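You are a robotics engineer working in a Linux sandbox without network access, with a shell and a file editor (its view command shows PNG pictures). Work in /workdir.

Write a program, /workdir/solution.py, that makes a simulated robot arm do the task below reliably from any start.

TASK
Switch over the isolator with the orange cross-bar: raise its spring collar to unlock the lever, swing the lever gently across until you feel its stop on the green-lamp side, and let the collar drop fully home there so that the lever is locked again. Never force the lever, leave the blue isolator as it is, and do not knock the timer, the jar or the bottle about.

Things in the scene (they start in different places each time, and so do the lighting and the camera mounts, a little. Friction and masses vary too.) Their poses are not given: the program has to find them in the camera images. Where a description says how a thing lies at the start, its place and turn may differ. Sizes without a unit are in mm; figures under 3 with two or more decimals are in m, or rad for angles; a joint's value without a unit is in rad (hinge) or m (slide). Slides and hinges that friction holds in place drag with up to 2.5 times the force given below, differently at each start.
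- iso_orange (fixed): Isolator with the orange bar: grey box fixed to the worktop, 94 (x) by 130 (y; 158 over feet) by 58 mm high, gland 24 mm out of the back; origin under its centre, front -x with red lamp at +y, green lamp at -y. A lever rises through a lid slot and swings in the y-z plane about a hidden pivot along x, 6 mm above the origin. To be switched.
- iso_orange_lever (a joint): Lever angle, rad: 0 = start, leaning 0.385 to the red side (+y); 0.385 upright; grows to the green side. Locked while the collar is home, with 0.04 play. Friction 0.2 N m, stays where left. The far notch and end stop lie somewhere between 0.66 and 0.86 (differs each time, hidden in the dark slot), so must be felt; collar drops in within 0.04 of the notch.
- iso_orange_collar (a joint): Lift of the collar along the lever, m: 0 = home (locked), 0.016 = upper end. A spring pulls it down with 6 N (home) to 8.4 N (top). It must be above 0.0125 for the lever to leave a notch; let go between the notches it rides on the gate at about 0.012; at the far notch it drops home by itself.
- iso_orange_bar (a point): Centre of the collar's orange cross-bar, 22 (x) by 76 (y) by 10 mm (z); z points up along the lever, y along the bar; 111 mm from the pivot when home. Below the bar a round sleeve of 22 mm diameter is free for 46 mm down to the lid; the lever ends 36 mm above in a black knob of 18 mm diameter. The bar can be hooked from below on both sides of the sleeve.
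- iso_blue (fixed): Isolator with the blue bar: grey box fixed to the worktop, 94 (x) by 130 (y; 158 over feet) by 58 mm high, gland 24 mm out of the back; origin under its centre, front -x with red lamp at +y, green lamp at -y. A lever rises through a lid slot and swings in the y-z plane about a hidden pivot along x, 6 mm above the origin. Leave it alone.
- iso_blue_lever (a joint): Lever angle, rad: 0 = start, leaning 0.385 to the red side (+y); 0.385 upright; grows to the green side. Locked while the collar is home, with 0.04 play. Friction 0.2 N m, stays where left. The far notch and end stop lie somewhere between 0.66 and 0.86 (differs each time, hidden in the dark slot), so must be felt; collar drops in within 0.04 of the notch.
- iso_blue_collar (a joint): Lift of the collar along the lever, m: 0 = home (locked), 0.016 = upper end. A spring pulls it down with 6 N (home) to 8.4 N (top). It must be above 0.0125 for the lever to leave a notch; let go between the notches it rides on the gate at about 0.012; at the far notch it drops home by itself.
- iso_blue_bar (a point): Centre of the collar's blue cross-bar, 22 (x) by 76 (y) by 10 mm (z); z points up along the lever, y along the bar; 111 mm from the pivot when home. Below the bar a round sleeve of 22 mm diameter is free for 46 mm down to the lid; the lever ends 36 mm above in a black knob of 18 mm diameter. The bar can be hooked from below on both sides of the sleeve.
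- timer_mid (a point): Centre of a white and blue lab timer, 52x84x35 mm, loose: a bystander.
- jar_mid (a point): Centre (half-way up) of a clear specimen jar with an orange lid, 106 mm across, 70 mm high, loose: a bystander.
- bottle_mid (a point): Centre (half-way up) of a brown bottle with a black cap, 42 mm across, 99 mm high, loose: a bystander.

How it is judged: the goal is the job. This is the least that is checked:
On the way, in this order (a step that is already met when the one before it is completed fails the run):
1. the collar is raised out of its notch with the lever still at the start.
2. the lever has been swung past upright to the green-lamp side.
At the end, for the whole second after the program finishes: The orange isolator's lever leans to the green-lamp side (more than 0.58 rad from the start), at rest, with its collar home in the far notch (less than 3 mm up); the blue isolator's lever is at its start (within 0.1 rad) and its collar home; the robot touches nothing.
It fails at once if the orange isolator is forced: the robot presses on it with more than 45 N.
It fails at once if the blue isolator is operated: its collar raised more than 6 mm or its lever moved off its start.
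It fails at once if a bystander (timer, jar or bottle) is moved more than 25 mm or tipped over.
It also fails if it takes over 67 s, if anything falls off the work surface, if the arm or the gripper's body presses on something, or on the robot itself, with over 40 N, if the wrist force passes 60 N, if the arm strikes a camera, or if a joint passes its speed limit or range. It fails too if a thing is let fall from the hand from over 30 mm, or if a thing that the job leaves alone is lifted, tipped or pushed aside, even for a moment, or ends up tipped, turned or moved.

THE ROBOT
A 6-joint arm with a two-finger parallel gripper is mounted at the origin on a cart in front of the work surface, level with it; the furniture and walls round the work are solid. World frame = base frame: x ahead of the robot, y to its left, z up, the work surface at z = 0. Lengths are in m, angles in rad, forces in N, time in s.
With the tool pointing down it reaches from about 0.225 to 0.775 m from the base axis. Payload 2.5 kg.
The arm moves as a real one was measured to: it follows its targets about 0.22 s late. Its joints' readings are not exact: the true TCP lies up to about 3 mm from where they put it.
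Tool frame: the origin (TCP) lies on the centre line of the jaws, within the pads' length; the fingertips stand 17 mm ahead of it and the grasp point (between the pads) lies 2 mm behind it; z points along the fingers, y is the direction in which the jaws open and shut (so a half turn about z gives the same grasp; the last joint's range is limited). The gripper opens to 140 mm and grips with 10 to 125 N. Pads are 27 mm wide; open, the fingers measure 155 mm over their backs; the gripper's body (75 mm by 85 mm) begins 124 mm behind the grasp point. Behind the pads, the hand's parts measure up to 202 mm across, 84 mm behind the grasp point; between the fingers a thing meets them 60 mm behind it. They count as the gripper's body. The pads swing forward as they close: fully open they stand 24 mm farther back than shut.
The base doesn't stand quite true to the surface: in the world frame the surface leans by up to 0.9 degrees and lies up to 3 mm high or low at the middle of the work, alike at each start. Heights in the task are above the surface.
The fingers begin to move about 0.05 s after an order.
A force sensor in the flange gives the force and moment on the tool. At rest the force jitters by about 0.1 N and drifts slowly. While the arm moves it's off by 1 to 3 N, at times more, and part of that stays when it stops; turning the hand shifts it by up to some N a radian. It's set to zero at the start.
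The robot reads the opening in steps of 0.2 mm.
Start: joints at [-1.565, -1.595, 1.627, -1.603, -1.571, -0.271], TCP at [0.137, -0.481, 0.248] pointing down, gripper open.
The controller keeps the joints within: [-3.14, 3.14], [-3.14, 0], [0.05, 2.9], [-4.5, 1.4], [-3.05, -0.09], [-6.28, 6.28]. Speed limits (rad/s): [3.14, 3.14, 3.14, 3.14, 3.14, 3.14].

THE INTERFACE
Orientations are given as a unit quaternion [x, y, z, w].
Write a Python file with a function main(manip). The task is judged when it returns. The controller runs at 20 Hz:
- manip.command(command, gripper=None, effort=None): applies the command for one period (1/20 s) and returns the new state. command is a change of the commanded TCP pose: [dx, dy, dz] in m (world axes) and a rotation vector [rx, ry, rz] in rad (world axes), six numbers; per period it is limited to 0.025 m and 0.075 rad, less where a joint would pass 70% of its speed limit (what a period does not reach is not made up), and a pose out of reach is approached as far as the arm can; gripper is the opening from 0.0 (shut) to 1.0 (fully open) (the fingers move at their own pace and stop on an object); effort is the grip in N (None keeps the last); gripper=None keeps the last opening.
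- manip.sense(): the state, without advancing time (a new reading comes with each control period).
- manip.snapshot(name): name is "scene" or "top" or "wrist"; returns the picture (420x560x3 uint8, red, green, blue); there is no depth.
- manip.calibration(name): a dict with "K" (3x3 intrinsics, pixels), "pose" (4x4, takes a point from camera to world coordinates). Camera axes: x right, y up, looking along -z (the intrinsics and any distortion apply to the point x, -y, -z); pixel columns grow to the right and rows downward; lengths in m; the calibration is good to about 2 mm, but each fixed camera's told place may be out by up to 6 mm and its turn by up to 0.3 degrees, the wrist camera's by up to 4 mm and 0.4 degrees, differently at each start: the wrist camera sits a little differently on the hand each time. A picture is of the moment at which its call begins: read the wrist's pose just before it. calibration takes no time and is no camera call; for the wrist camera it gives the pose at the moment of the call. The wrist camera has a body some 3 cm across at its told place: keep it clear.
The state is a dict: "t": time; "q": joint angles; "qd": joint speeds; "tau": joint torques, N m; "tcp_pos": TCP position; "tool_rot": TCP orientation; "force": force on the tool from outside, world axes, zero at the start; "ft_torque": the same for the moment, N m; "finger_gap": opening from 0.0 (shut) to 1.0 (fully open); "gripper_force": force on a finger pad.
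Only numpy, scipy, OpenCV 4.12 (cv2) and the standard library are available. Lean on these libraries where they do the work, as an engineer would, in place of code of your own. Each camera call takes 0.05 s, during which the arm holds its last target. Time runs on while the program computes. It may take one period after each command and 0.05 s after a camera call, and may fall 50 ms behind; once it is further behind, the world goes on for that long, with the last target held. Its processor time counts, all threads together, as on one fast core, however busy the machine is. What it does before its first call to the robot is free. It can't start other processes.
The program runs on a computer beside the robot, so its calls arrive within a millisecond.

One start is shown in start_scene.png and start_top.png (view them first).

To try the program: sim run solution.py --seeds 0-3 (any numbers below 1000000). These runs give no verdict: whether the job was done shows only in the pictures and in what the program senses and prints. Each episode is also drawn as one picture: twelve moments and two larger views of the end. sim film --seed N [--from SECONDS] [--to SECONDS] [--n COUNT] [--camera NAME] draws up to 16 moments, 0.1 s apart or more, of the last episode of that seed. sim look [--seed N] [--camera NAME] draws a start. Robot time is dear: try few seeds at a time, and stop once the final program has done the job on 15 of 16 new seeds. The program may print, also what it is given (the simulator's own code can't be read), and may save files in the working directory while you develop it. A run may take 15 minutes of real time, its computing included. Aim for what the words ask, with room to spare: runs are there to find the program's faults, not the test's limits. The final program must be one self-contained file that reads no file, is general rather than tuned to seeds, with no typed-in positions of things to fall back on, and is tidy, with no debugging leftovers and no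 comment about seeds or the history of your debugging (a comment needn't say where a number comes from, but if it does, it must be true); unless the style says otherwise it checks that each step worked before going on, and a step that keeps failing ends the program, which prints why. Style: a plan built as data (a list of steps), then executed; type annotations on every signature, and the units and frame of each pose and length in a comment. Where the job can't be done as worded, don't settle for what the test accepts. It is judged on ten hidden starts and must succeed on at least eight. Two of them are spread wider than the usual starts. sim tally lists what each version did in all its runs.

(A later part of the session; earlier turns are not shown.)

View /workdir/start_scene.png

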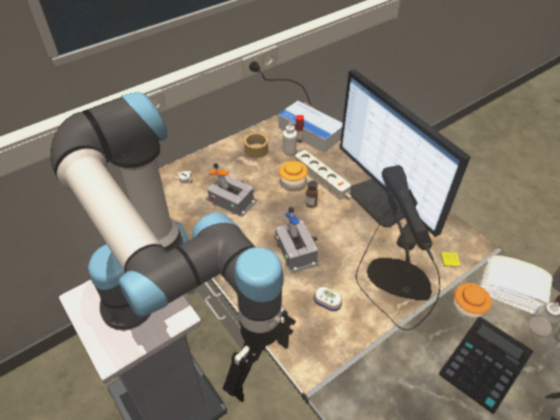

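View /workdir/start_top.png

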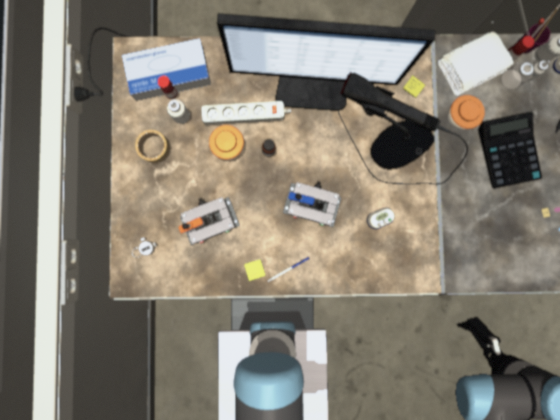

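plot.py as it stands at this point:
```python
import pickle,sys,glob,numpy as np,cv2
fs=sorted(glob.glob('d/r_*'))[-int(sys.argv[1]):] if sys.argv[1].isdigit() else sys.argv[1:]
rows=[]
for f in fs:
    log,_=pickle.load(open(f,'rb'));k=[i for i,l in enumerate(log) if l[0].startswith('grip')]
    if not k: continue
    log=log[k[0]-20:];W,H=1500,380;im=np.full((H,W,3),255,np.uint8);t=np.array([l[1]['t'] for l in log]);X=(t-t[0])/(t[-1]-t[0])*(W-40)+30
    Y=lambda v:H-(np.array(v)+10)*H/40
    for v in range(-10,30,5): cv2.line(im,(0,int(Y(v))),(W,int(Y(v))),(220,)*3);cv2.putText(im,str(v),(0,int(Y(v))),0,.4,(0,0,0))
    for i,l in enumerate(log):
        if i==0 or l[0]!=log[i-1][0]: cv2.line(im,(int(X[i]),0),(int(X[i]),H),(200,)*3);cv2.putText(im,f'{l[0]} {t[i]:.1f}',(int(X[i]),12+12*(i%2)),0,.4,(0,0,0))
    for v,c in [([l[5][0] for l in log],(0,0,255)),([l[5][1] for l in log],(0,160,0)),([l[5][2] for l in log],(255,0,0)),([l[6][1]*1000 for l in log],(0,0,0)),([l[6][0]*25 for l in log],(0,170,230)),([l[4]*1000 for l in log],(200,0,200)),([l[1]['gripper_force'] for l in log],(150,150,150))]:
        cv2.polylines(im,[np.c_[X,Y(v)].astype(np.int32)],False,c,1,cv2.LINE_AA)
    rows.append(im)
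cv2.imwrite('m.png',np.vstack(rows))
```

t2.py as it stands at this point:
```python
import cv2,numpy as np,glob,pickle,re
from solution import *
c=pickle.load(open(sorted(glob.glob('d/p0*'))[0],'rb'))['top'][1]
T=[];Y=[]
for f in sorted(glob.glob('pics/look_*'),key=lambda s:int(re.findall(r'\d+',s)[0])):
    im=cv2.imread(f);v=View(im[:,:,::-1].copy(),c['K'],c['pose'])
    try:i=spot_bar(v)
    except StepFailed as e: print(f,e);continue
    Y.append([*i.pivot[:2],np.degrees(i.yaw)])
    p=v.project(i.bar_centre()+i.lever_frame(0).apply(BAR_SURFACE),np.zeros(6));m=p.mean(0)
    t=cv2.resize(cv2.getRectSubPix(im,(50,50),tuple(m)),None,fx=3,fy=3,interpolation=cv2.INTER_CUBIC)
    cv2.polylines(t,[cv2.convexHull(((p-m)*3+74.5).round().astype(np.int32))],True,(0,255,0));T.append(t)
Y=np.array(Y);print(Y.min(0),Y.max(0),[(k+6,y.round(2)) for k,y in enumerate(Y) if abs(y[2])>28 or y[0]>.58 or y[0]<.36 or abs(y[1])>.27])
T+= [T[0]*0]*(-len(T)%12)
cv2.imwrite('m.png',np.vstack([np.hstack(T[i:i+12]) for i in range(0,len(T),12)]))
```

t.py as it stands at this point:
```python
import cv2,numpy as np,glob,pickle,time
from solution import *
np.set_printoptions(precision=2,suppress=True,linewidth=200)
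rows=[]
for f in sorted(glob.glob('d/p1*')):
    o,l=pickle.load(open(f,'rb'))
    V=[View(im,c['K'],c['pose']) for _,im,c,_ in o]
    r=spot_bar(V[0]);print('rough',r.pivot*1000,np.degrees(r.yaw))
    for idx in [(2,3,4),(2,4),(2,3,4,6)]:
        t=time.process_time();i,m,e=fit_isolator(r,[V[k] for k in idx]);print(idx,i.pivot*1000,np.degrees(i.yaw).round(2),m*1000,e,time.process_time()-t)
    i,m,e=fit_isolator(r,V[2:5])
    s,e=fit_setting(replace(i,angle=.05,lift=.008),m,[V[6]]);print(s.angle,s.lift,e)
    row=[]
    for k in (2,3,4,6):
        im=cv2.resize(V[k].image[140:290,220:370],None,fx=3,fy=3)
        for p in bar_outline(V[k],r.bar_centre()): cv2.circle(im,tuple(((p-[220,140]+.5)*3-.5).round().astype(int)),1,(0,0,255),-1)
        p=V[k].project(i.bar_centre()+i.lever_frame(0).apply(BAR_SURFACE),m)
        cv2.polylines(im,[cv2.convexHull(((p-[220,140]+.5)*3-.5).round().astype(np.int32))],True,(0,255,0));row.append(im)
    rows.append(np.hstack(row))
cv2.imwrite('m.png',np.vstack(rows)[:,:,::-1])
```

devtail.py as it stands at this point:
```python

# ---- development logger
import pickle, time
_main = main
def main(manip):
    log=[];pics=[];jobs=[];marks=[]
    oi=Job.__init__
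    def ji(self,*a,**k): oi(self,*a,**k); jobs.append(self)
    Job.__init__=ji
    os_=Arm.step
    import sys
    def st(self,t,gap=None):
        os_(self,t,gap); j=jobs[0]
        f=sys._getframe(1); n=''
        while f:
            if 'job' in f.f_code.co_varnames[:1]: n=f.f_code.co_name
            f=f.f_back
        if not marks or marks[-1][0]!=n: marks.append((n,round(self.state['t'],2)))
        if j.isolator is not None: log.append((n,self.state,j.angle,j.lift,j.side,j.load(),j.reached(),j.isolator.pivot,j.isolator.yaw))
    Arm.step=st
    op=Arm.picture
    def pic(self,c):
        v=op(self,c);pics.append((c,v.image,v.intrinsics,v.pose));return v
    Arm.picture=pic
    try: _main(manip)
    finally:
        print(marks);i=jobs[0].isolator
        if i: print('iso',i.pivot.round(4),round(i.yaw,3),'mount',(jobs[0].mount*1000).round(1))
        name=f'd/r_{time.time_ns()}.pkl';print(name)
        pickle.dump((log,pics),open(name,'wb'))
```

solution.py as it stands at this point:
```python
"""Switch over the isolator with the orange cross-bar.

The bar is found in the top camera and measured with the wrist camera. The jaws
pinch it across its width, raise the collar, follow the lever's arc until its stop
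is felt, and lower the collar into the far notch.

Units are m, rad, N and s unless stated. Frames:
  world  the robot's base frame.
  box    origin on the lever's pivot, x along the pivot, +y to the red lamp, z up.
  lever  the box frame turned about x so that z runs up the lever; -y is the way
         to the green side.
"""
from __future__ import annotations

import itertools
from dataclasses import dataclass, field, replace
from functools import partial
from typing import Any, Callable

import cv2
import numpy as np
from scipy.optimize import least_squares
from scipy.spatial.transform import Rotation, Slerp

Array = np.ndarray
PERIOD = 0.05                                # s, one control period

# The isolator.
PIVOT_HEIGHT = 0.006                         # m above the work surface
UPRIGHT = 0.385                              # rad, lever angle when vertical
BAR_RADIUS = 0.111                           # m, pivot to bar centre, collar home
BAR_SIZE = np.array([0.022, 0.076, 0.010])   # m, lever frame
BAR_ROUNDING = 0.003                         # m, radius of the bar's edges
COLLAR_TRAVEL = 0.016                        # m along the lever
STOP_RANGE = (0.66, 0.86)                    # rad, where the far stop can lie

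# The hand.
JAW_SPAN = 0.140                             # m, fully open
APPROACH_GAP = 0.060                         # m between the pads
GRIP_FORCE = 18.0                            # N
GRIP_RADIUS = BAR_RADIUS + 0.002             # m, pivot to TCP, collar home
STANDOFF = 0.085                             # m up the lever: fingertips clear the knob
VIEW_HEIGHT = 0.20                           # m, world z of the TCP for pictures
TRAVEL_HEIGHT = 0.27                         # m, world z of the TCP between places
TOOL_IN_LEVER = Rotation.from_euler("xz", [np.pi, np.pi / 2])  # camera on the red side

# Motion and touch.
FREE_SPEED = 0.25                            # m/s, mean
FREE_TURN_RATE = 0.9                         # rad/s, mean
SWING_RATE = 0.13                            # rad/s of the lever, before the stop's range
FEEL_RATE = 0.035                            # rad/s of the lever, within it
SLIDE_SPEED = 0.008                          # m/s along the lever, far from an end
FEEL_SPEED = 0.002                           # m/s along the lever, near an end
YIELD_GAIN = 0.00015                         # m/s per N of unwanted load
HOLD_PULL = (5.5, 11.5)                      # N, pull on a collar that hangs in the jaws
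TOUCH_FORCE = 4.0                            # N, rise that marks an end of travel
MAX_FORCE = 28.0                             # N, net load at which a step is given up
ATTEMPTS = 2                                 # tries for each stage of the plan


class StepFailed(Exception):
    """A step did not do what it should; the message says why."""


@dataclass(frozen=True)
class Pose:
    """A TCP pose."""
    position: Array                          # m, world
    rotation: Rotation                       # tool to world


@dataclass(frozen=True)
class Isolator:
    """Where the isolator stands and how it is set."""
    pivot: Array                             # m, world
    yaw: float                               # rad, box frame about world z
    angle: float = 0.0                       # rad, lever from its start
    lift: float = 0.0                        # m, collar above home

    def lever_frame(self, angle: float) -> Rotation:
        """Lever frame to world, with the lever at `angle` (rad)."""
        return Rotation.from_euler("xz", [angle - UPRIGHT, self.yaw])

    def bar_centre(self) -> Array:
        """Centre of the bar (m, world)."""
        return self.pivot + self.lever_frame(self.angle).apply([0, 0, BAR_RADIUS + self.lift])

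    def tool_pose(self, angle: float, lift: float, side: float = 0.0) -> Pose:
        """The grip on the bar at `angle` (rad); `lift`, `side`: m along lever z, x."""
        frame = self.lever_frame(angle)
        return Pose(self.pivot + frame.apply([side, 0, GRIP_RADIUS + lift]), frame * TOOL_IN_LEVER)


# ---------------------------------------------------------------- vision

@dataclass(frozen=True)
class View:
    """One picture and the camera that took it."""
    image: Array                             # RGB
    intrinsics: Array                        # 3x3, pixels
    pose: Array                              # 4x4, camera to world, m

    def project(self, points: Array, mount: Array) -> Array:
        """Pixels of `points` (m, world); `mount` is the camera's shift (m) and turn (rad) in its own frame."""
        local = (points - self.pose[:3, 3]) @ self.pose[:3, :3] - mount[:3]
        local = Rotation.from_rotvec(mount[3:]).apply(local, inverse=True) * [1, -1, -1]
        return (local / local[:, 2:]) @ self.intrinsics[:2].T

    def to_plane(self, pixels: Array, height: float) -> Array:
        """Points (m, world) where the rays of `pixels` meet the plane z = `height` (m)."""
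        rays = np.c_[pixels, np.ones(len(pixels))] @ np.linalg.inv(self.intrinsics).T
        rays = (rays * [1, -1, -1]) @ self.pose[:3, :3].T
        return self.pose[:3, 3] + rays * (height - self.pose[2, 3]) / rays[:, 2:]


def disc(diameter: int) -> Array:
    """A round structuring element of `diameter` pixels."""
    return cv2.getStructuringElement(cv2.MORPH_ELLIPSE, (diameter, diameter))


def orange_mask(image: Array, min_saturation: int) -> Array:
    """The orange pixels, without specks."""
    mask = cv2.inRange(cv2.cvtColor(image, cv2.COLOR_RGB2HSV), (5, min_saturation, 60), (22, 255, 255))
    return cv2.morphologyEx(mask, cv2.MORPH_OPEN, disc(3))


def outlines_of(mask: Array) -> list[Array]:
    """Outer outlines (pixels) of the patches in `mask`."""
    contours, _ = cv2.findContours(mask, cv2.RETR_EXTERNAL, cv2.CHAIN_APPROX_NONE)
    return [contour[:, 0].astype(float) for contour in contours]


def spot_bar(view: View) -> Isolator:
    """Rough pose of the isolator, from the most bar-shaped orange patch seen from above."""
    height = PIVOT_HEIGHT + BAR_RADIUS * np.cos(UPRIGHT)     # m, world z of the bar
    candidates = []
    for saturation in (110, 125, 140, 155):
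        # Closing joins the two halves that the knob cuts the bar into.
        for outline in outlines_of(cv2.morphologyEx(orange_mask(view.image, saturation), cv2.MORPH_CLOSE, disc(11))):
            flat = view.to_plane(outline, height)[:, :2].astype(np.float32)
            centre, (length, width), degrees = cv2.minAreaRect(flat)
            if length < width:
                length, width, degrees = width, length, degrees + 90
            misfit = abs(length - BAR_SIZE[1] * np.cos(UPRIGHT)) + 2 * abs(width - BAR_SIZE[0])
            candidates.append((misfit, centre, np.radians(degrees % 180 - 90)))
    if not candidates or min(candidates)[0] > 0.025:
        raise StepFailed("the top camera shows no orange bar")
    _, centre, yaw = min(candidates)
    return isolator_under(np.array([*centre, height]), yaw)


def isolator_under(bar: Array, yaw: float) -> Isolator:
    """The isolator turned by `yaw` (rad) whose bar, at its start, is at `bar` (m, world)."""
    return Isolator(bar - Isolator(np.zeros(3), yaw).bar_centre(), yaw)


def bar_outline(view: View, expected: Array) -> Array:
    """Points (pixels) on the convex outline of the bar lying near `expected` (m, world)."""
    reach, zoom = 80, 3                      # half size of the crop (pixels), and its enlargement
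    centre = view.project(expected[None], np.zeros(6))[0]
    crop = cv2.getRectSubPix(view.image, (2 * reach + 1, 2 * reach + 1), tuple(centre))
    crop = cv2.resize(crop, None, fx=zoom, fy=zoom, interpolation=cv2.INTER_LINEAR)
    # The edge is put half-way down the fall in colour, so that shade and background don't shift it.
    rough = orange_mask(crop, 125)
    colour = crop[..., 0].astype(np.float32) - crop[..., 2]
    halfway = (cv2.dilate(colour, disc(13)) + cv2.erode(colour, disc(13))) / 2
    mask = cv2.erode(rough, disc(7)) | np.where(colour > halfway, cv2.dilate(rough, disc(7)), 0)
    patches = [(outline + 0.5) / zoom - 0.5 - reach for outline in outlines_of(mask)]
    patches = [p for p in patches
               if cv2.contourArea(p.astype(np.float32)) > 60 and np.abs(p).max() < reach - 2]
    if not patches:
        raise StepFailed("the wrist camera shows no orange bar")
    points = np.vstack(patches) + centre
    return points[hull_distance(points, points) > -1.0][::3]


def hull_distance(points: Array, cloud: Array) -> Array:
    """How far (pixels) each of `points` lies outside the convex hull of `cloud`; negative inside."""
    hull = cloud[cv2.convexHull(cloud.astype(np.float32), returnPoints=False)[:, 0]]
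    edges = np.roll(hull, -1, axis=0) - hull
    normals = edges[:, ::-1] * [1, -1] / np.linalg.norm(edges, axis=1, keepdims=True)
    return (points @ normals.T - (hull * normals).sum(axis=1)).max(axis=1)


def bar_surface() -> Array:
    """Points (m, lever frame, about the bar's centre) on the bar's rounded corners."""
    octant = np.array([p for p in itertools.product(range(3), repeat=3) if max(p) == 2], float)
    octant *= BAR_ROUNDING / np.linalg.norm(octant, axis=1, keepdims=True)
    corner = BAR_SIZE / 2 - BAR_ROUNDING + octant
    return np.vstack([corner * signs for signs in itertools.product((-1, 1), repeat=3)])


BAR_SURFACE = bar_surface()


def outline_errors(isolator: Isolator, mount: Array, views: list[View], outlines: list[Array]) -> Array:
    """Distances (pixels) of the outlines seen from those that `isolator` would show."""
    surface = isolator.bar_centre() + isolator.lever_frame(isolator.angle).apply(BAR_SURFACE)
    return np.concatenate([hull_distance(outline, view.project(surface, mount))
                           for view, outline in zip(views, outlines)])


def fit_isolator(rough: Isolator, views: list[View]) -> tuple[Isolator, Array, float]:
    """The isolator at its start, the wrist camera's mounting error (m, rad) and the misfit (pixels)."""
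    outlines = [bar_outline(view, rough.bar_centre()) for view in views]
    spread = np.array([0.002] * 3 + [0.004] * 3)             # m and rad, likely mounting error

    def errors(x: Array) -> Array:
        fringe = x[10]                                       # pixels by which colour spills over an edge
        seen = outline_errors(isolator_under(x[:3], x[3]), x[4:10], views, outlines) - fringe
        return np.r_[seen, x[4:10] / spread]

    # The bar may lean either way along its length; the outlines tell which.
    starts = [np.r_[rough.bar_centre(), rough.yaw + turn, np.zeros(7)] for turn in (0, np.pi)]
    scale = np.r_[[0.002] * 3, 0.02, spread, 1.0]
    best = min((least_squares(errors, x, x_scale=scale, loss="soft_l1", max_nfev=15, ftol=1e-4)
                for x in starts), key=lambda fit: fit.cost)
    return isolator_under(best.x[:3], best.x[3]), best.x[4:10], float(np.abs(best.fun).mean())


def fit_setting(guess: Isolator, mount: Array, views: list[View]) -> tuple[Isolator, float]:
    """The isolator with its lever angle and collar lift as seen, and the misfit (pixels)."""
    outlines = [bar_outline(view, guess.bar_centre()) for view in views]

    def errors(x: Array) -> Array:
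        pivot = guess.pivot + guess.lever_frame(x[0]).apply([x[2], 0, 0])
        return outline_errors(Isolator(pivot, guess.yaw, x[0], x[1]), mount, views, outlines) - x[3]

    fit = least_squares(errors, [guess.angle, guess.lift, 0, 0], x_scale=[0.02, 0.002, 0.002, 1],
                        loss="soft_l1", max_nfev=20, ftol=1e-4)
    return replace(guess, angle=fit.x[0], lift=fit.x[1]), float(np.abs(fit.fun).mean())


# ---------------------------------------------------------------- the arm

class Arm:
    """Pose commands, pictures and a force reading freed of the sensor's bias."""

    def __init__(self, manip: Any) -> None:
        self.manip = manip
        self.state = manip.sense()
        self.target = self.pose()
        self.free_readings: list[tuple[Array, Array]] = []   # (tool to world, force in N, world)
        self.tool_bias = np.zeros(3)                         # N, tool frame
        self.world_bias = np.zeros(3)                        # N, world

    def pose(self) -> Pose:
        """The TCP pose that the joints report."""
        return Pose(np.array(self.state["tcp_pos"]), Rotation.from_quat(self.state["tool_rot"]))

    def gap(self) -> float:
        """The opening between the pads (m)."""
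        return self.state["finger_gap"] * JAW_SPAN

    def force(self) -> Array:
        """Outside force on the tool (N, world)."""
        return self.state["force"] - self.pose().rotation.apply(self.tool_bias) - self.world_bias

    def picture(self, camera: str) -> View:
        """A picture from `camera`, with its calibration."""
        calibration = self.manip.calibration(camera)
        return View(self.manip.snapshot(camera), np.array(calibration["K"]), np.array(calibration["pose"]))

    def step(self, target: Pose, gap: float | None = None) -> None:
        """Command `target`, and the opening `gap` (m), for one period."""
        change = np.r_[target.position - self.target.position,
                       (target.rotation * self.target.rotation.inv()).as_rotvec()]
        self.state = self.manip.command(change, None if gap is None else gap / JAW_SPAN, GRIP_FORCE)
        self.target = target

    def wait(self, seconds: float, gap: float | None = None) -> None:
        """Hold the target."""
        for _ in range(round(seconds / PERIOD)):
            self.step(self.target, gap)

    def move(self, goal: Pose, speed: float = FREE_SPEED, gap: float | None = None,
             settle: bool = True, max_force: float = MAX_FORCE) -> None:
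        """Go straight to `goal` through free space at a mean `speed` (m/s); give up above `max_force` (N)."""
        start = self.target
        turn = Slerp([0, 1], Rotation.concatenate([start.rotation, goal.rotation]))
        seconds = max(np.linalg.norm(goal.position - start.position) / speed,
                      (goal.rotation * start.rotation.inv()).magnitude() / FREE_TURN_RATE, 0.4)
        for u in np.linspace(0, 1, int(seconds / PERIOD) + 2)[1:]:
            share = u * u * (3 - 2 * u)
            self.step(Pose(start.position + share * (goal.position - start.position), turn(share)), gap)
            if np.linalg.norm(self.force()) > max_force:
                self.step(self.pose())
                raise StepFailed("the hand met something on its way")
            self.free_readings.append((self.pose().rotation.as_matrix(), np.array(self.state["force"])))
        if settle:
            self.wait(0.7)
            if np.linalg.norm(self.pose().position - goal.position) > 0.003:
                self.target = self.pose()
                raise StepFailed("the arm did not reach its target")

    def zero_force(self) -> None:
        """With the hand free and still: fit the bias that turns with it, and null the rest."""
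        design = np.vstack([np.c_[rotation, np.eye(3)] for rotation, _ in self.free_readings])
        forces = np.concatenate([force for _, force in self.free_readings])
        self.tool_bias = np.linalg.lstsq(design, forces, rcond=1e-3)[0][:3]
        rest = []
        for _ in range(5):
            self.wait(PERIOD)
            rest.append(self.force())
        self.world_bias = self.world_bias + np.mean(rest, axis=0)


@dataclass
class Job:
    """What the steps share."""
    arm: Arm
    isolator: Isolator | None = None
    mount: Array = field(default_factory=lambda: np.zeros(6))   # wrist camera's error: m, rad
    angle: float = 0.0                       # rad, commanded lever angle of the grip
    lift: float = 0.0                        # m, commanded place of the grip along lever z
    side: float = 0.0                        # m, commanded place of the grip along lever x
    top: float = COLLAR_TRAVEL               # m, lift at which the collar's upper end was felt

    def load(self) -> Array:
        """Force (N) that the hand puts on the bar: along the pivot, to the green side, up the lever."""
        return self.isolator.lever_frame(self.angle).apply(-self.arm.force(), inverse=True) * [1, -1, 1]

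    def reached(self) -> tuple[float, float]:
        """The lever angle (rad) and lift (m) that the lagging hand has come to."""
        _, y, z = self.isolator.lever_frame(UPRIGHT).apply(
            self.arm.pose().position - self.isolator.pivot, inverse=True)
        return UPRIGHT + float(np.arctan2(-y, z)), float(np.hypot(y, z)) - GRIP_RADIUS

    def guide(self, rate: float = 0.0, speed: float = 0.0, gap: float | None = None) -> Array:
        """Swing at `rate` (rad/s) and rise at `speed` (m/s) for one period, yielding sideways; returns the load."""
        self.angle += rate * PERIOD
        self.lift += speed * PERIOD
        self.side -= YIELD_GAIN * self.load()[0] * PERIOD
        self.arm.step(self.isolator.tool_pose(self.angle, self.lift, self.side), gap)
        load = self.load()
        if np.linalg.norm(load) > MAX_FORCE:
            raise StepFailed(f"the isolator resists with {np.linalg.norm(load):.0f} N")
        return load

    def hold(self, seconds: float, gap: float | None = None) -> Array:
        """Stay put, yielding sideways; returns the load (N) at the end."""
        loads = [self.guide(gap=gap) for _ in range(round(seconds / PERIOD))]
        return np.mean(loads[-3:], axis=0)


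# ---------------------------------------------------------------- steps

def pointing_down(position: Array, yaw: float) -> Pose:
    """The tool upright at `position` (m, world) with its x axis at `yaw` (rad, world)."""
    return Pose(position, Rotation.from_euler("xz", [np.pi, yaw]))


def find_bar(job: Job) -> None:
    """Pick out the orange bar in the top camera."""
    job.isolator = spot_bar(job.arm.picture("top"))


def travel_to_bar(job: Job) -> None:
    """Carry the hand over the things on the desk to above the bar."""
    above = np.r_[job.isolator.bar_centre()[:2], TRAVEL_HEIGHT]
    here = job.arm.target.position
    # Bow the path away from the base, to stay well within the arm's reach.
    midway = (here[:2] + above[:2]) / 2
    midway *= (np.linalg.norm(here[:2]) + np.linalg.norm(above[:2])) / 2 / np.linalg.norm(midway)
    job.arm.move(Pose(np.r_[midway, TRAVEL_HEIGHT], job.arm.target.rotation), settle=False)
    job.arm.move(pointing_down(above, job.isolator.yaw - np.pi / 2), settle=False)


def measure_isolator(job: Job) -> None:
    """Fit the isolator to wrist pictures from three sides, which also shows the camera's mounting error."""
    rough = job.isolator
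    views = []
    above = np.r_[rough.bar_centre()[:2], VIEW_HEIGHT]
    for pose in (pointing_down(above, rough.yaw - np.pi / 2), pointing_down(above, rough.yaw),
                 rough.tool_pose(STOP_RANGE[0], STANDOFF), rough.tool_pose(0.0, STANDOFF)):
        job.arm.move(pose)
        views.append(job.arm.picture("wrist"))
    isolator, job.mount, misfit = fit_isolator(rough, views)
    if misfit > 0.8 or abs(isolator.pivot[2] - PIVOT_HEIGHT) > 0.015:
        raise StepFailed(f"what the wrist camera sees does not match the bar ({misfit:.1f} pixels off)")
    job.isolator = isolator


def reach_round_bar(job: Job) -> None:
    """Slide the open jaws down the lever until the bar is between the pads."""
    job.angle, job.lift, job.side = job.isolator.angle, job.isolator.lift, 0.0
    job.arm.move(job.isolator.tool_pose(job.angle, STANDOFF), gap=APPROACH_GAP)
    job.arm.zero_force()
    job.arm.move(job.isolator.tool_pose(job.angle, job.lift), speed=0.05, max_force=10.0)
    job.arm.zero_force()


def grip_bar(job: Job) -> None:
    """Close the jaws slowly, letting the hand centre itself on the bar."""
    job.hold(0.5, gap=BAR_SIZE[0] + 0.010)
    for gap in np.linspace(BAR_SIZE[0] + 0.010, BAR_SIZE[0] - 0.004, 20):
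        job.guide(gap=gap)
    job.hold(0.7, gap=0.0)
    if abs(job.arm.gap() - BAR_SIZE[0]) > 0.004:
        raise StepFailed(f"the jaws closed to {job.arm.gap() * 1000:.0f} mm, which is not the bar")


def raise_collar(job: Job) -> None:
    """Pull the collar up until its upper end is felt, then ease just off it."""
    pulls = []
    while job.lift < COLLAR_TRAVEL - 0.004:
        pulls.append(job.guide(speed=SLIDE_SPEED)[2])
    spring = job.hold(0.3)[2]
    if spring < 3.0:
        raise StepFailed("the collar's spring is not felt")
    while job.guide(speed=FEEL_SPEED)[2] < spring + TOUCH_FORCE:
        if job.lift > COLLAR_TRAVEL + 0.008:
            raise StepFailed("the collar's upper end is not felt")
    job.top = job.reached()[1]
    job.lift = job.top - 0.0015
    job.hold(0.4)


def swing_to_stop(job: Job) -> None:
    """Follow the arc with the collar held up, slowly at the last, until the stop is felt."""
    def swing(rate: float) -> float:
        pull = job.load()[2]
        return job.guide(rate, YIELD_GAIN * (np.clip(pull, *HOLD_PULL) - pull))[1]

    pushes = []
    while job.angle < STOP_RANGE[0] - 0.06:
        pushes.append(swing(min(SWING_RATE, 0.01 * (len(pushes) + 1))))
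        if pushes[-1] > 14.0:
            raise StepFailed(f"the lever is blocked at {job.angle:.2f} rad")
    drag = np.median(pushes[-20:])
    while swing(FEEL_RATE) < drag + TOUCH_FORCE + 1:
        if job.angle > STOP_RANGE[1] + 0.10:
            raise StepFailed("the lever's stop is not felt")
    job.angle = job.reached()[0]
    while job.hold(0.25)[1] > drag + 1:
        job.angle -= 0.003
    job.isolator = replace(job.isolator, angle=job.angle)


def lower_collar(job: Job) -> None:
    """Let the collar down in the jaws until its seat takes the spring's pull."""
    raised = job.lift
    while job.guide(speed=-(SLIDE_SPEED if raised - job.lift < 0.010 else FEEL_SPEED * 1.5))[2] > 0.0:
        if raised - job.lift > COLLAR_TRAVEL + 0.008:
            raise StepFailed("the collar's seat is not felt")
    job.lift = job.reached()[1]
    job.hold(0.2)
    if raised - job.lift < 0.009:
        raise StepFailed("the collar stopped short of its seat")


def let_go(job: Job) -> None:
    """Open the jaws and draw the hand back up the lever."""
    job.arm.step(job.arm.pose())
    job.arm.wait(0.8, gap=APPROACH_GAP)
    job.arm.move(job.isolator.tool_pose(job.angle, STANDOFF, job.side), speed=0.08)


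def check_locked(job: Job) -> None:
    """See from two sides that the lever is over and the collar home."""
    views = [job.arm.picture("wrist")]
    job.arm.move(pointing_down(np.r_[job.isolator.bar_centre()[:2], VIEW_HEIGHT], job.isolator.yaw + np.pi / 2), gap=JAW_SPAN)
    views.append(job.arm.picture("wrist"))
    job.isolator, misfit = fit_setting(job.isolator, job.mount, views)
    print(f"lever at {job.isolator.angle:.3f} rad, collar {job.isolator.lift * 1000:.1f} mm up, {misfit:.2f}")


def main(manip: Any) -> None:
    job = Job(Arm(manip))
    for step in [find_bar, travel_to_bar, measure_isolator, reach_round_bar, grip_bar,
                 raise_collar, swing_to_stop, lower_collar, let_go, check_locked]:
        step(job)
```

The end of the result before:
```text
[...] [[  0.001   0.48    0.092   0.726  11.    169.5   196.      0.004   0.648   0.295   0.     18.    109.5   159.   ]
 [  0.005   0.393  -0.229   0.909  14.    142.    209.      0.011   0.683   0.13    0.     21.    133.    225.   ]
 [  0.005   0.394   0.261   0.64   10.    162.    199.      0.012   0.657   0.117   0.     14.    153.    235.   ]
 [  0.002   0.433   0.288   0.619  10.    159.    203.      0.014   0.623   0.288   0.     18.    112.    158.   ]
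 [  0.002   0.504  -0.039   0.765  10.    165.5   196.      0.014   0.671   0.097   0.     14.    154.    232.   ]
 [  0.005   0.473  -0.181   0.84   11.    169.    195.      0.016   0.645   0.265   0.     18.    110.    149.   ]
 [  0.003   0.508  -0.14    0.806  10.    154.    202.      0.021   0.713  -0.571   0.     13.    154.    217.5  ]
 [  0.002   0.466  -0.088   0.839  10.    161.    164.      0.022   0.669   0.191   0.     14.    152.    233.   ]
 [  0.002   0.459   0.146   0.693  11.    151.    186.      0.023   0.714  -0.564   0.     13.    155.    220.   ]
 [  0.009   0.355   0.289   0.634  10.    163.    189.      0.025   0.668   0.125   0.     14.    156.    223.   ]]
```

```bash
cd /workdir; python3 - <<'E'
s=open('solution.py').read()
def between(a,b,new):
    global s
    i=s.index(a);j=s.index(b,i) if b else len(s);s=s[:i]+new+s[j:]
s=s.replace("from functools import partial\n","")
between("# The isolator.","class StepFailed",'''# The isolator.
PIVOT_HEIGHT = 0.006                         # m above the work surface
UPRIGHT = 0.385                              # rad, lever angle when vertical
BAR_RADIUS = 0.111                           # m along lever z, pivot to bar centre, collar home
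BAR_SIZE = np.array([0.022, 0.076, 0.010])   # m, lever frame
BAR_ROUNDING = 0.003                         # m, radius of the bar's edges
COLLAR_TRAVEL = 0.016                        # m along lever z
GATE_LIFT = 0.012                            # m along lever z, collar resting between the notches
CLEAR_LIFT = 0.014                           # m along lever z, collar well clear of the gate
STOP_RANGE = (0.66, 0.86)                    # rad, where the far stop can lie
SWITCHED_ANGLE = 0.58                        # rad, beyond which the lever is on the green side

# The hand.
JAW_SPAN = 0.140                             # m between the pads, fully open
APPROACH_GAP = 0.060                         # m between the pads, going round the bar
GRIP_FORCE = 16.0                            # N
GRIP_RADIUS = BAR_RADIUS + 0.002             # m along lever z, pivot to TCP, collar home
STANDOFF = 0.085                             # m along lever z above the grip: clear of the knob
VIEW_HEIGHT = 0.20                           # m, world z of the TCP for upright pictures
TRAVEL_HEIGHT = 0.27                         # m, world z of the TCP between places
TOOL_IN_LEVER = Rotation.from_euler("xz", [np.pi, np.pi / 2])  # camera on the red side

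# Motion and touch.
FREE_SPEED = 0.25                            # m/s, mean
FREE_TURN_RATE = 0.9                         # rad/s, mean
SWING_RATE = 0.16                            # rad/s of the lever, before the stop's range
FEEL_RATE = 0.045                            # rad/s of the lever, within it
SLIDE_SPEED = 0.008                          # m/s along the lever, far from an end
FEEL_SPEED = 0.002                           # m/s along the lever, near an end
YIELD_GAIN = 0.00015                         # m/s per N of unwanted load
TOUCH_FORCE = 4.0                            # N, change that marks an end of travel
BLOCKED_FORCE = 12.0                         # N, push at which the lever counts as blocked
MAX_FORCE = 25.0                             # N, net load at which any step is given up
MAX_MISFIT = 0.8                             # pixels, mean distance of a fit from the outlines
ATTEMPTS = 3                                 # tries for each stage of the plan


''')
between("def spot_bar","def isolator_under",'''def grey_surround(saturation: Array, outline: Array) -> float:
    """The share of grey pixels in a band round `outline` (pixels)."""
    patch = cv2.fillConvexPoly(np.zeros_like(saturation), cv2.convexHull(outline.astype(np.int32)), 1)
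    band = cv2.dilate(patch, disc(17)) > cv2.dilate(patch, disc(7))
    return float((saturation[band] < 40).mean())


def spot_bar(view: View) -> Isolator:
    """Rough pose of the isolator, from the bar-shaped orange patch on grey seen from above."""
    height = PIVOT_HEIGHT + BAR_RADIUS * np.cos(UPRIGHT)     # m, world z of the bar
    saturation = cv2.extractChannel(cv2.cvtColor(view.image, cv2.COLOR_RGB2HSV), 1)
    candidates = []
    for level in (110, 125, 140, 155):
        # Closing joins the two halves that the knob cuts the bar into.
        mask = cv2.morphologyEx(orange_mask(view.image, level), cv2.MORPH_CLOSE, disc(11))
        for outline in outlines_of(mask):
            flat = view.to_plane(outline, height)[:, :2].astype(np.float32)   # m, world x and y
            centre, (length, width), degrees = cv2.minAreaRect(flat)
            if length < width:
                length, width, degrees = width, length, degrees + 90
            misfit = abs(length - BAR_SIZE[1] * np.cos(UPRIGHT)) + 2 * abs(width - BAR_SIZE[0])   # m
            if misfit < 0.04:
                score = grey_surround(saturation, outline) - misfit / 0.06
                candidates.append((score, centre, np.radians(degrees % 180 - 90)))
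    if not candidates:
        raise StepFailed("the top camera shows no orange bar")
    _, centre, yaw = max(candidates)
    return isolator_under(np.array([*centre, height]), yaw)


''')
between("def bar_outline","def hull_distance",'''def bar_outline(view: View, expected: Isolator) -> Array:
    """Points (pixels) on the convex outline of the bar, sought about where `expected` has it."""
    reach, zoom = 80, 3                      # half size of the crop (pixels), and its enlargement
    shape = view.project(expected.bar_surface(), np.zeros(6))
    centre = shape.mean(axis=0)
    crop = cv2.getRectSubPix(view.image, (2 * reach + 1, 2 * reach + 1), tuple(centre))
    middle = cv2.cvtColor(crop, cv2.COLOR_RGB2HSV)[reach - 30:reach + 30, reach - 30:reach + 30]
    level = int(np.clip(0.75 * np.percentile(middle[..., 1], 90), 100, 140))
    crop = cv2.resize(crop, None, fx=zoom, fy=zoom, interpolation=cv2.INTER_LINEAR)
    # The edge is put half-way down the fall in colour, so that shade and background don't shift it.
    rough = orange_mask(crop, level)
    colour = crop[..., 0].astype(np.float32) - crop[..., 2]
    halfway = (cv2.dilate(colour, disc(13)) + cv2.erode(colour, disc(13))) / 2
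    mask = cv2.erode(rough, disc(7)) | np.where(colour > halfway, cv2.dilate(rough, disc(7)), 0)
    patches = [(outline + 0.5) / zoom - 0.5 - reach + centre for outline in outlines_of(mask)]
    patches = [patch for patch in patches if cv2.contourArea(patch.astype(np.float32)) > 60
               and hull_distance(patch, shape).max() < 28]
    if not patches:
        raise StepFailed("the wrist camera shows no orange bar")
    points = np.vstack(patches)
    return points[hull_distance(points, points) > -1.0][::3]


''')
between("def bar_surface","def outline_errors","")
s=s.replace('''@dataclass(frozen=True)
class Pose:''','''def rounded_box(size: Array, radius: float) -> Array:
    """Points (m, about its centre) on the corners of a box of `size` (m) rounded by `radius` (m)."""
    octant = np.array([p for p in itertools.product(range(3), repeat=3) if max(p) == 2], float)
    corner = size / 2 - radius + radius * octant / np.linalg.norm(octant, axis=1, keepdims=True)
    return np.vstack([corner * signs for signs in itertools.product((-1, 1), repeat=3)])


BAR_CORNERS = rounded_box(BAR_SIZE, BAR_ROUNDING)            # m, lever frame, about the bar's centre


@dataclass(frozen=True)
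class Pose:''')
s=s.replace('''    def tool_pose(self''','''    def bar_surface(self) -> Array:
        """Points (m, world) whose convex hull is the bar."""
        return self.bar_centre() + self.lever_frame(self.angle).apply(BAR_CORNERS)

    def tool_pose(self''')
s=s.replace("surface = isolator.bar_centre() + isolator.lever_frame(isolator.angle).apply(BAR_SURFACE)","surface = isolator.bar_surface()")
s=s.replace("bar_outline(view, rough.bar_centre())","bar_outline(view, rough)").replace("bar_outline(view, guess.bar_centre())","bar_outline(view, guess)")
s=s.replace("np.array([0.002] * 3 + [0.004] * 3)             #","np.array([0.002] * 3 + [0.004, 0.004, 0.008])  #")
s=s.replace('''        fringe = x[10]                                       # pixels by which colour spills over an edge
        seen = outline_errors(isolator_under(x[:3], x[3]), x[4:10], views, outlines) - fringe
''','''        """x: bar centre (m, world), yaw (rad), mounting error, spill of colour over an edge (pixels)."""
        seen = outline_errors(isolator_under(x[:3], x[3]), x[4:10], views, outlines) - x[10]
''')
s=s.replace('''        pivot = guess.pivot + guess''','''        """x: lever angle (rad), lift and side shift (m along lever z, x), spill of colour (pixels)."""
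        pivot = guess.pivot + guess''')
s=s.replace("lift: float = 0.0                        # m, collar above home","lift: float = 0.0                        # m along lever z, collar above home")
between("        if settle:\n","    def zero_force",'''        if settle:
            self.wait(0.6)
            here = self.pose()
            if (np.linalg.norm(here.position - goal.position) > 0.002
                    or (here.rotation * goal.rotation.inv()).magnitude() > 0.02):
                self.target = here
                raise StepFailed("the arm did not reach its target")

''')
s=s.replace("    top: float = COLLAR_TRAVEL               # m, lift at which the collar's upper end was felt\n","    spring: float = 0.0                      # N, pull that the raised collar takes\n")
between("def measure_isolator",None,'''def measure_isolator(job: Job) -> None:
    """Fit the isolator, and the camera's mounting error, to wrist pictures from four sides.

    The two tilted views also show how the force reading will shift in the swing.
    """
    rough = job.isolator
    above = np.r_[rough.bar_centre()[:2], VIEW_HEIGHT]       # m, world
    views = []
    for pose in (pointing_down(above, rough.yaw - np.pi / 2), pointing_down(above, rough.yaw),
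                 rough.tool_pose(STOP_RANGE[0], STANDOFF), rough.tool_pose(0.0, STANDOFF)):
        job.arm.move(pose)
        views.append(job.arm.picture("wrist"))
    isolator, job.mount, misfit = fit_isolator(rough, views)
    if misfit > MAX_MISFIT or abs(isolator.pivot[2] - PIVOT_HEIGHT) > 0.015:
        raise StepFailed(f"what the wrist camera sees does not match the bar ({misfit:.1f} pixels off)")
    job.isolator = isolator


def reach_round_bar(job: Job) -> None:
    """Slide the open jaws down the lever until the bar is between the pads."""
    job.angle, job.lift, job.side = job.isolator.angle, job.isolator.lift, 0.0
    job.arm.move(job.isolator.tool_pose(job.angle, STANDOFF), gap=APPROACH_GAP)
    job.arm.zero_force()
    job.arm.move(job.isolator.tool_pose(job.angle, job.lift), speed=0.06, max_force=10.0)
    job.arm.zero_force()


def grip_bar(job: Job) -> None:
    """Close the jaws slowly, letting the hand centre itself on the bar."""
    job.hold(0.3, gap=BAR_SIZE[0] + 0.010)
    for gap in np.linspace(BAR_SIZE[0] + 0.010, BAR_SIZE[0] - 0.004, 20):
        job.guide(gap=gap)
    job.hold(0.6, gap=0.0)
    if abs(job.arm.gap() - BAR_SIZE[0]) > 0.004:
        raise StepFailed(f"the jaws closed to {job.arm.gap() * 1000:.0f} mm, which is not the bar")


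def raise_collar(job: Job) -> None:
    """Pull the collar up until its upper end is felt, then ease just off it."""
    while job.lift < GATE_LIFT + 0.001:
        job.guide(speed=SLIDE_SPEED)
    job.spring = job.hold(0.3)[2]
    if job.spring < 3.0:
        raise StepFailed("the collar's spring is not felt")
    while job.guide(speed=FEEL_SPEED)[2] < job.spring + TOUCH_FORCE:
        if job.lift > COLLAR_TRAVEL + 0.006:
            raise StepFailed("the collar's upper end is not felt")
    job.lift = max(job.reached()[1] - 0.0012, CLEAR_LIFT)
    job.hold(0.4)


def swing_to_stop(job: Job) -> None:
    """Follow the arc with the collar held up, slowly at the last, until the stop is felt."""
    def swing(rate: float) -> float:
        """One period at `rate` (rad/s), steering off the gate and the upper end; returns the push (N)."""
        excess = job.load()[2] - job.spring
        return job.guide(rate, YIELD_GAIN * (np.clip(excess, -3.0, 2.0) - excess))[1]

    pushes = [2.0]                           # N; the first stands in where no fast swing is left
    while job.angle < STOP_RANGE[0] - 0.06:
        pushes.append(swing(min(SWING_RATE, 0.01 * len(pushes))))
        if pushes[-1] > BLOCKED_FORCE:
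            raise StepFailed(f"the lever is blocked at {job.angle:.2f} rad")
    drag = np.median(pushes[-20:])           # N
    # Unlike a jitter of the sensor, the stop goes on pushing back when the hand halts.
    while swing(FEEL_RATE) < drag + TOUCH_FORCE or job.hold(0.2)[1] < drag + TOUCH_FORCE:
        if job.angle > STOP_RANGE[1] + 0.10:
            raise StepFailed("the lever's stop is not felt")
    # Take the load off the stop, or the collar rubs on its way down.
    for _ in range(10):
        swing(-FEEL_RATE)
    job.hold(0.3)


def lower_collar(job: Job) -> None:
    """Let the collar down in the jaws until its seat is felt."""
    raised = job.lift                        # m along lever z
    while job.guide(speed=-(SLIDE_SPEED if raised - job.lift < GATE_LIFT else FEEL_SPEED))[2] > -TOUCH_FORCE:
        if raised - job.lift > COLLAR_TRAVEL + 0.008:
            raise StepFailed("the collar's seat is not felt")
    job.lift = job.reached()[1]
    job.hold(0.2)
    if raised - job.lift < GATE_LIFT - 0.002:
        raise StepFailed("the collar stopped short of its seat")


def let_go(job: Job) -> None:
    """Open the jaws and draw the hand back up the lever."""
    job.angle, job.lift = job.reached()
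    if job.lift < STANDOFF - 0.005:
        job.arm.step(job.arm.pose())
        job.arm.wait(0.7, gap=APPROACH_GAP)
        job.arm.move(job.isolator.tool_pose(job.angle, STANDOFF, job.side), speed=0.08)


def read_setting(job: Job) -> None:
    """See from two sides where the lever stands, and whether the collar is home or on the gate."""
    views = [job.arm.picture("wrist")]
    aside = job.angle - np.copysign(0.45, job.angle - UPRIGHT)
    job.arm.move(job.isolator.tool_pose(aside, STANDOFF), gap=JAW_SPAN)
    views.append(job.arm.picture("wrist"))
    seen, misfit = fit_setting(replace(job.isolator, angle=job.angle), job.mount, views)
    if misfit > MAX_MISFIT:
        raise StepFailed(f"what the wrist camera sees does not match the bar ({misfit:.1f} pixels off)")
    print(f"seen: lever at {seen.angle:.2f} rad, collar {seen.lift * 1000:.1f} mm up")
    job.isolator = replace(seen, lift=GATE_LIFT if seen.lift > GATE_LIFT / 2 else 0.0)


def is_switched(job: Job) -> bool:
    """Whether the lever was last seen on the green side with its collar home."""
    return job.isolator.angle > SWITCHED_ANGLE and job.isolator.lift == 0.0


def is_located(job: Job) -> bool:
    """Whether the isolator has been measured with the wrist camera."""
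    return job.mount is not None


# ---------------------------------------------------------------- the plan

Step = Callable[[Job], None]


@dataclass(frozen=True)
class Stage:
    """Steps that are tried together until `done` holds."""
    name: str
    steps: list[Step]                        # run in order until one fails
    wind_up: list[Step]                      # run after them, whether or not one failed
    done: Callable[[Job], bool]


PLAN = [
    Stage("locate the isolator", [find_bar, travel_to_bar, measure_isolator], [], is_located),
    Stage("switch it over", [reach_round_bar, grip_bar, raise_collar, swing_to_stop, lower_collar],
          [let_go, read_setting], is_switched),
]


def run_steps(steps: list[Step], job: Job) -> bool:
    """Run `steps` in order; at the first that fails, print why and return False."""
    for step in steps:
        try:
            step(job)
        except StepFailed as failure:
            print(f"{step.__name__} failed: {failure}")
            return False
    return True


def run_stage(stage: Stage, job: Job) -> bool:
    """Try `stage` until it is done, its wind-up fails or the attempts are used up."""
    for _ in range(ATTEMPTS):
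        run_steps(stage.steps, job)
        if not run_steps(stage.wind_up, job):
            return False
        if stage.done(job):
            return True
    return False


def main(manip: Any) -> None:
    """Carry out the plan."""
    job = Job(Arm(manip))
    for stage in PLAN:
        if not run_stage(stage, job):
            print(f"stopped: could not {stage.name}")
            return
    print("the isolator is switched over and locked")
''')
s=s.replace("mount: Array = field(default_factory=lambda: np.zeros(6))   # wrist camera's error: m, rad","mount: Array | None = None               # m and rad, wrist camera's error in its own frame").replace("dataclass, field, replace","dataclass, replace")
s=s.replace('''    isolator, job.mount, misfit = fit_isolator''','''    isolator, mount, misfit = fit_isolator''').replace("    job.isolator = isolator\n","    job.isolator, job.mount = isolator, mount\n")
s=s.replace('''    above = np.r_[job.isolator.bar_centre()[:2], TRAVEL_HEIGHT]
    here = job.arm.target.position
''','''    above = np.r_[job.isolator.bar_centre()[:2], TRAVEL_HEIGHT]   # m, world
    here = job.arm.target.position                               # m, world
''')
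s=s.replace('''    """Pick out the orange bar in the top camera."""
    job.isolator = spot_bar(job.arm.picture("top"))
''','''    """Pick out the orange bar in the top camera, with the arm parked out of its view."""
    if job.isolator is not None:
        carry(job.arm, job.arm.parked)
    job.isolator = spot_bar(job.arm.picture("top"))
''')
between("def travel_to_bar","def measure_isolator",'''def travel_to_bar(job: Job) -> None:
    """Bring the hand to above the bar."""
    above = np.r_[job.isolator.bar_centre()[:2], TRAVEL_HEIGHT]   # m, world
    carry(job.arm, pointing_down(above, job.isolator.yaw - np.pi / 2))


''')
s=s.replace('''def find_bar''','''def carry(arm: Arm, goal: Pose) -> None:
    """Go to `goal` over the things on the desk, on a path that bows away from the base."""
    ends = np.array([arm.target.position[:2], goal.position[:2]])   # m, world x and y
    midway = ends.sum(axis=0)
    midway *= np.linalg.norm(ends, axis=1).mean() / np.linalg.norm(midway)
    arm.move(Pose(np.r_[midway, TRAVEL_HEIGHT], arm.target.rotation), settle=False)
    arm.move(goal, settle=False)


def find_bar''')
s=s.replace("        self.target = self.pose()\n        self.free","        self.parked = self.target = self.pose()\n        self.free")
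open('solution.py','w').write(s)
E
sed -i 's/i.bar_centre()+i.lever_frame(0).apply(BAR_SURFACE)/i.bar_surface()/; s/bar_outline(V\[k\],r.bar_centre())/bar_outline(V[k],r)/' t.py t2.py; sed -i 's/(jobs\[0\].mount\*1000).round(1)/jobs[0].mount is not None and (jobs[0].mount*1000).round(1)/' devtail.py
python3 t2.py; python3 t.py | grep 6\); cat solution.py devtail.py > dev.py; sim run dev.py --seeds 6; sim run dev.py --seeds 75;sim run dev.py --seeds 24; sim run dev.py --seeds 48; python3 plot.py 4
```

View /workdir/m.png

```text
[  0.35165898  -0.27270119 -39.05780411] [ 0.59475695  0.27586253 35.33131027] [(6, array([  0.57,   0.22, -34.74])), (19, array([ 0.59, -0.14,  3.68])), (37, array([ 0.52,  0.28, -4.12])), (48, array([ 0.46,  0.25, 35.33])), (73, array([ 0.35,  0.25, -4.11])), (75, array([  0.36,  -0.25, -39.06])), (80, array([ 0.55, -0.17, 28.62])), (86, array([ 0.45,  0.13, 29.21])), (87, array([  0.37,  -0.27, -15.13]))]
(2, 3, 4, 6) [468.26 -40.35   5.94] 20.41 [ 2.88  1.38  0.48  2.46 -2.61  2.12] 0.24246255876492323 0.24368110500000006
(2, 3, 4, 6) [482.17 161.54   6.69] 23.03 [-0.17  1.31 -0.65  4.99 -1.82  0.37] 0.2562091244740919 0.2024260280000001
(2, 3, 4, 6) [ 458.82 -248.13    3.55] -3.46 [ 0.41  1.33 -1.23 -0.39 -1.95 -0.36] 0.22954297643905291 0.22372331899999987
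seed 6: ran (39.73 s, 0.07 s of it while the program computed)
  peaks (forces smoothed over 0.04 s; joint_speed as a share of its limit): {'wrist_N': 16.33, 'joint_speed': 0.63}
  printed:
    seen: lever at 0.81 rad, collar 1.4 mm up
    the isolator is switched over and locked
    [('travel_to_bar', 0.1), ('measure_isolator', 3.95), ('reach_round_bar', 11.38), ('grip_bar', 14.97), ('raise_collar', 16.88), ('swing_to_stop', 21.73), ('lower_collar', 32.02), ('let_go', 34.83), ('read_setting', 37.27)]
    iso [0.5751 0.2298 0.0103] -0.508 mount [-0.  -0.2  2.7  1.9  0.3  1.1]
    d/r_1799220168279761660.pkl
seed 6 drawn, picture: /workdir/pics/film_8_6.png
1 run
seed 75: ran (40.27 s, 0.07 s of it while the program computed)
  peaks (forces smoothed over 0.04 s; joint_speed as a share of its limit): {'wrist_N': 14.8, 'joint_speed': 0.57}
  printed:
    seen: lever at 0.87 rad, collar -0.0 mm up
    the isolator is switched over and locked
    [('travel_to_bar', 0.1), ('measure_isolator', 1.95), ('reach_round_bar', 9.37), ('grip_bar', 12.97), ('raise_collar', 14.87), ('swing_to_stop', 19.52), ('lower_collar', 31.22), ('let_go', 35.32), ('read_setting', 37.82)]
    iso [ 0.3997 -0.2665  0.0056] -0.647 mount [ 2.1  1.5  1.6  2.1 -0.9 -7.1]
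    d/r_1799220230404201669.pkl
seed 75 drawn, picture: /workdir/pics/film_9_75.png
1 run
seed 24: ran (36.8 s, 0.2 s of it while the program computed)
  peaks (forces smoothed over 0.04 s; joint_speed as a share of its limit): {'wrist_N': 14.45, 'joint_speed': 0.49}
  printed:
    seen: lever at 0.75 rad, collar 2.4 mm up
    the isolator is switched over and locked
    [('travel_to_bar', 0.1), ('measure_isolator', 1.7), ('reach_round_bar', 9.25), ('grip_bar', 12.85), ('raise_collar', 14.75), ('swing_to_stop', 19.3), ('lower_collar', 28.45), ('let_go', 31.85), ('read_setting', 34.35)]
    iso [ 0.4002 -0.2579  0.0053] -0.206 mount [  4.1  -3.2   2.4  -2.2  -0.4 -14.6]
    d/r_1799220288261377484.pkl
seed 24 drawn, picture: /workdir/pics/film_10_24.png
1 run
seed 48: ran (41.57 s, 0.07 s of it while the program computed)
  peaks (forces smoothed over 0.04 s; joint_speed as a share of its limit): {'wrist_N': 14.08, 'joint_speed': 0.49}
  printed:
    seen: lever at 0.88 rad, collar 2.2 mm up
    the isolator is switched over and locked
    [('travel_to_bar', 0.1), ('measure_isolator', 3.95), ('reach_round_bar', 11.37), ('grip_bar', 14.97), ('raise_collar', 16.87), ('swing_to_stop', 21.57), ('lower_collar', 33.47), ('let_go', 36.62), ('read_setting', 39.12)]
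    iso [0.4915 0.2683 0.0087] 0.575 mount [ 3.  -3.3  2.5 -4.6 -0.7 -7.7]
    d/r_1799220369487194259.pkl
seed 48 drawn, picture: /workdir/pics/film_11_48.png
1 run
```

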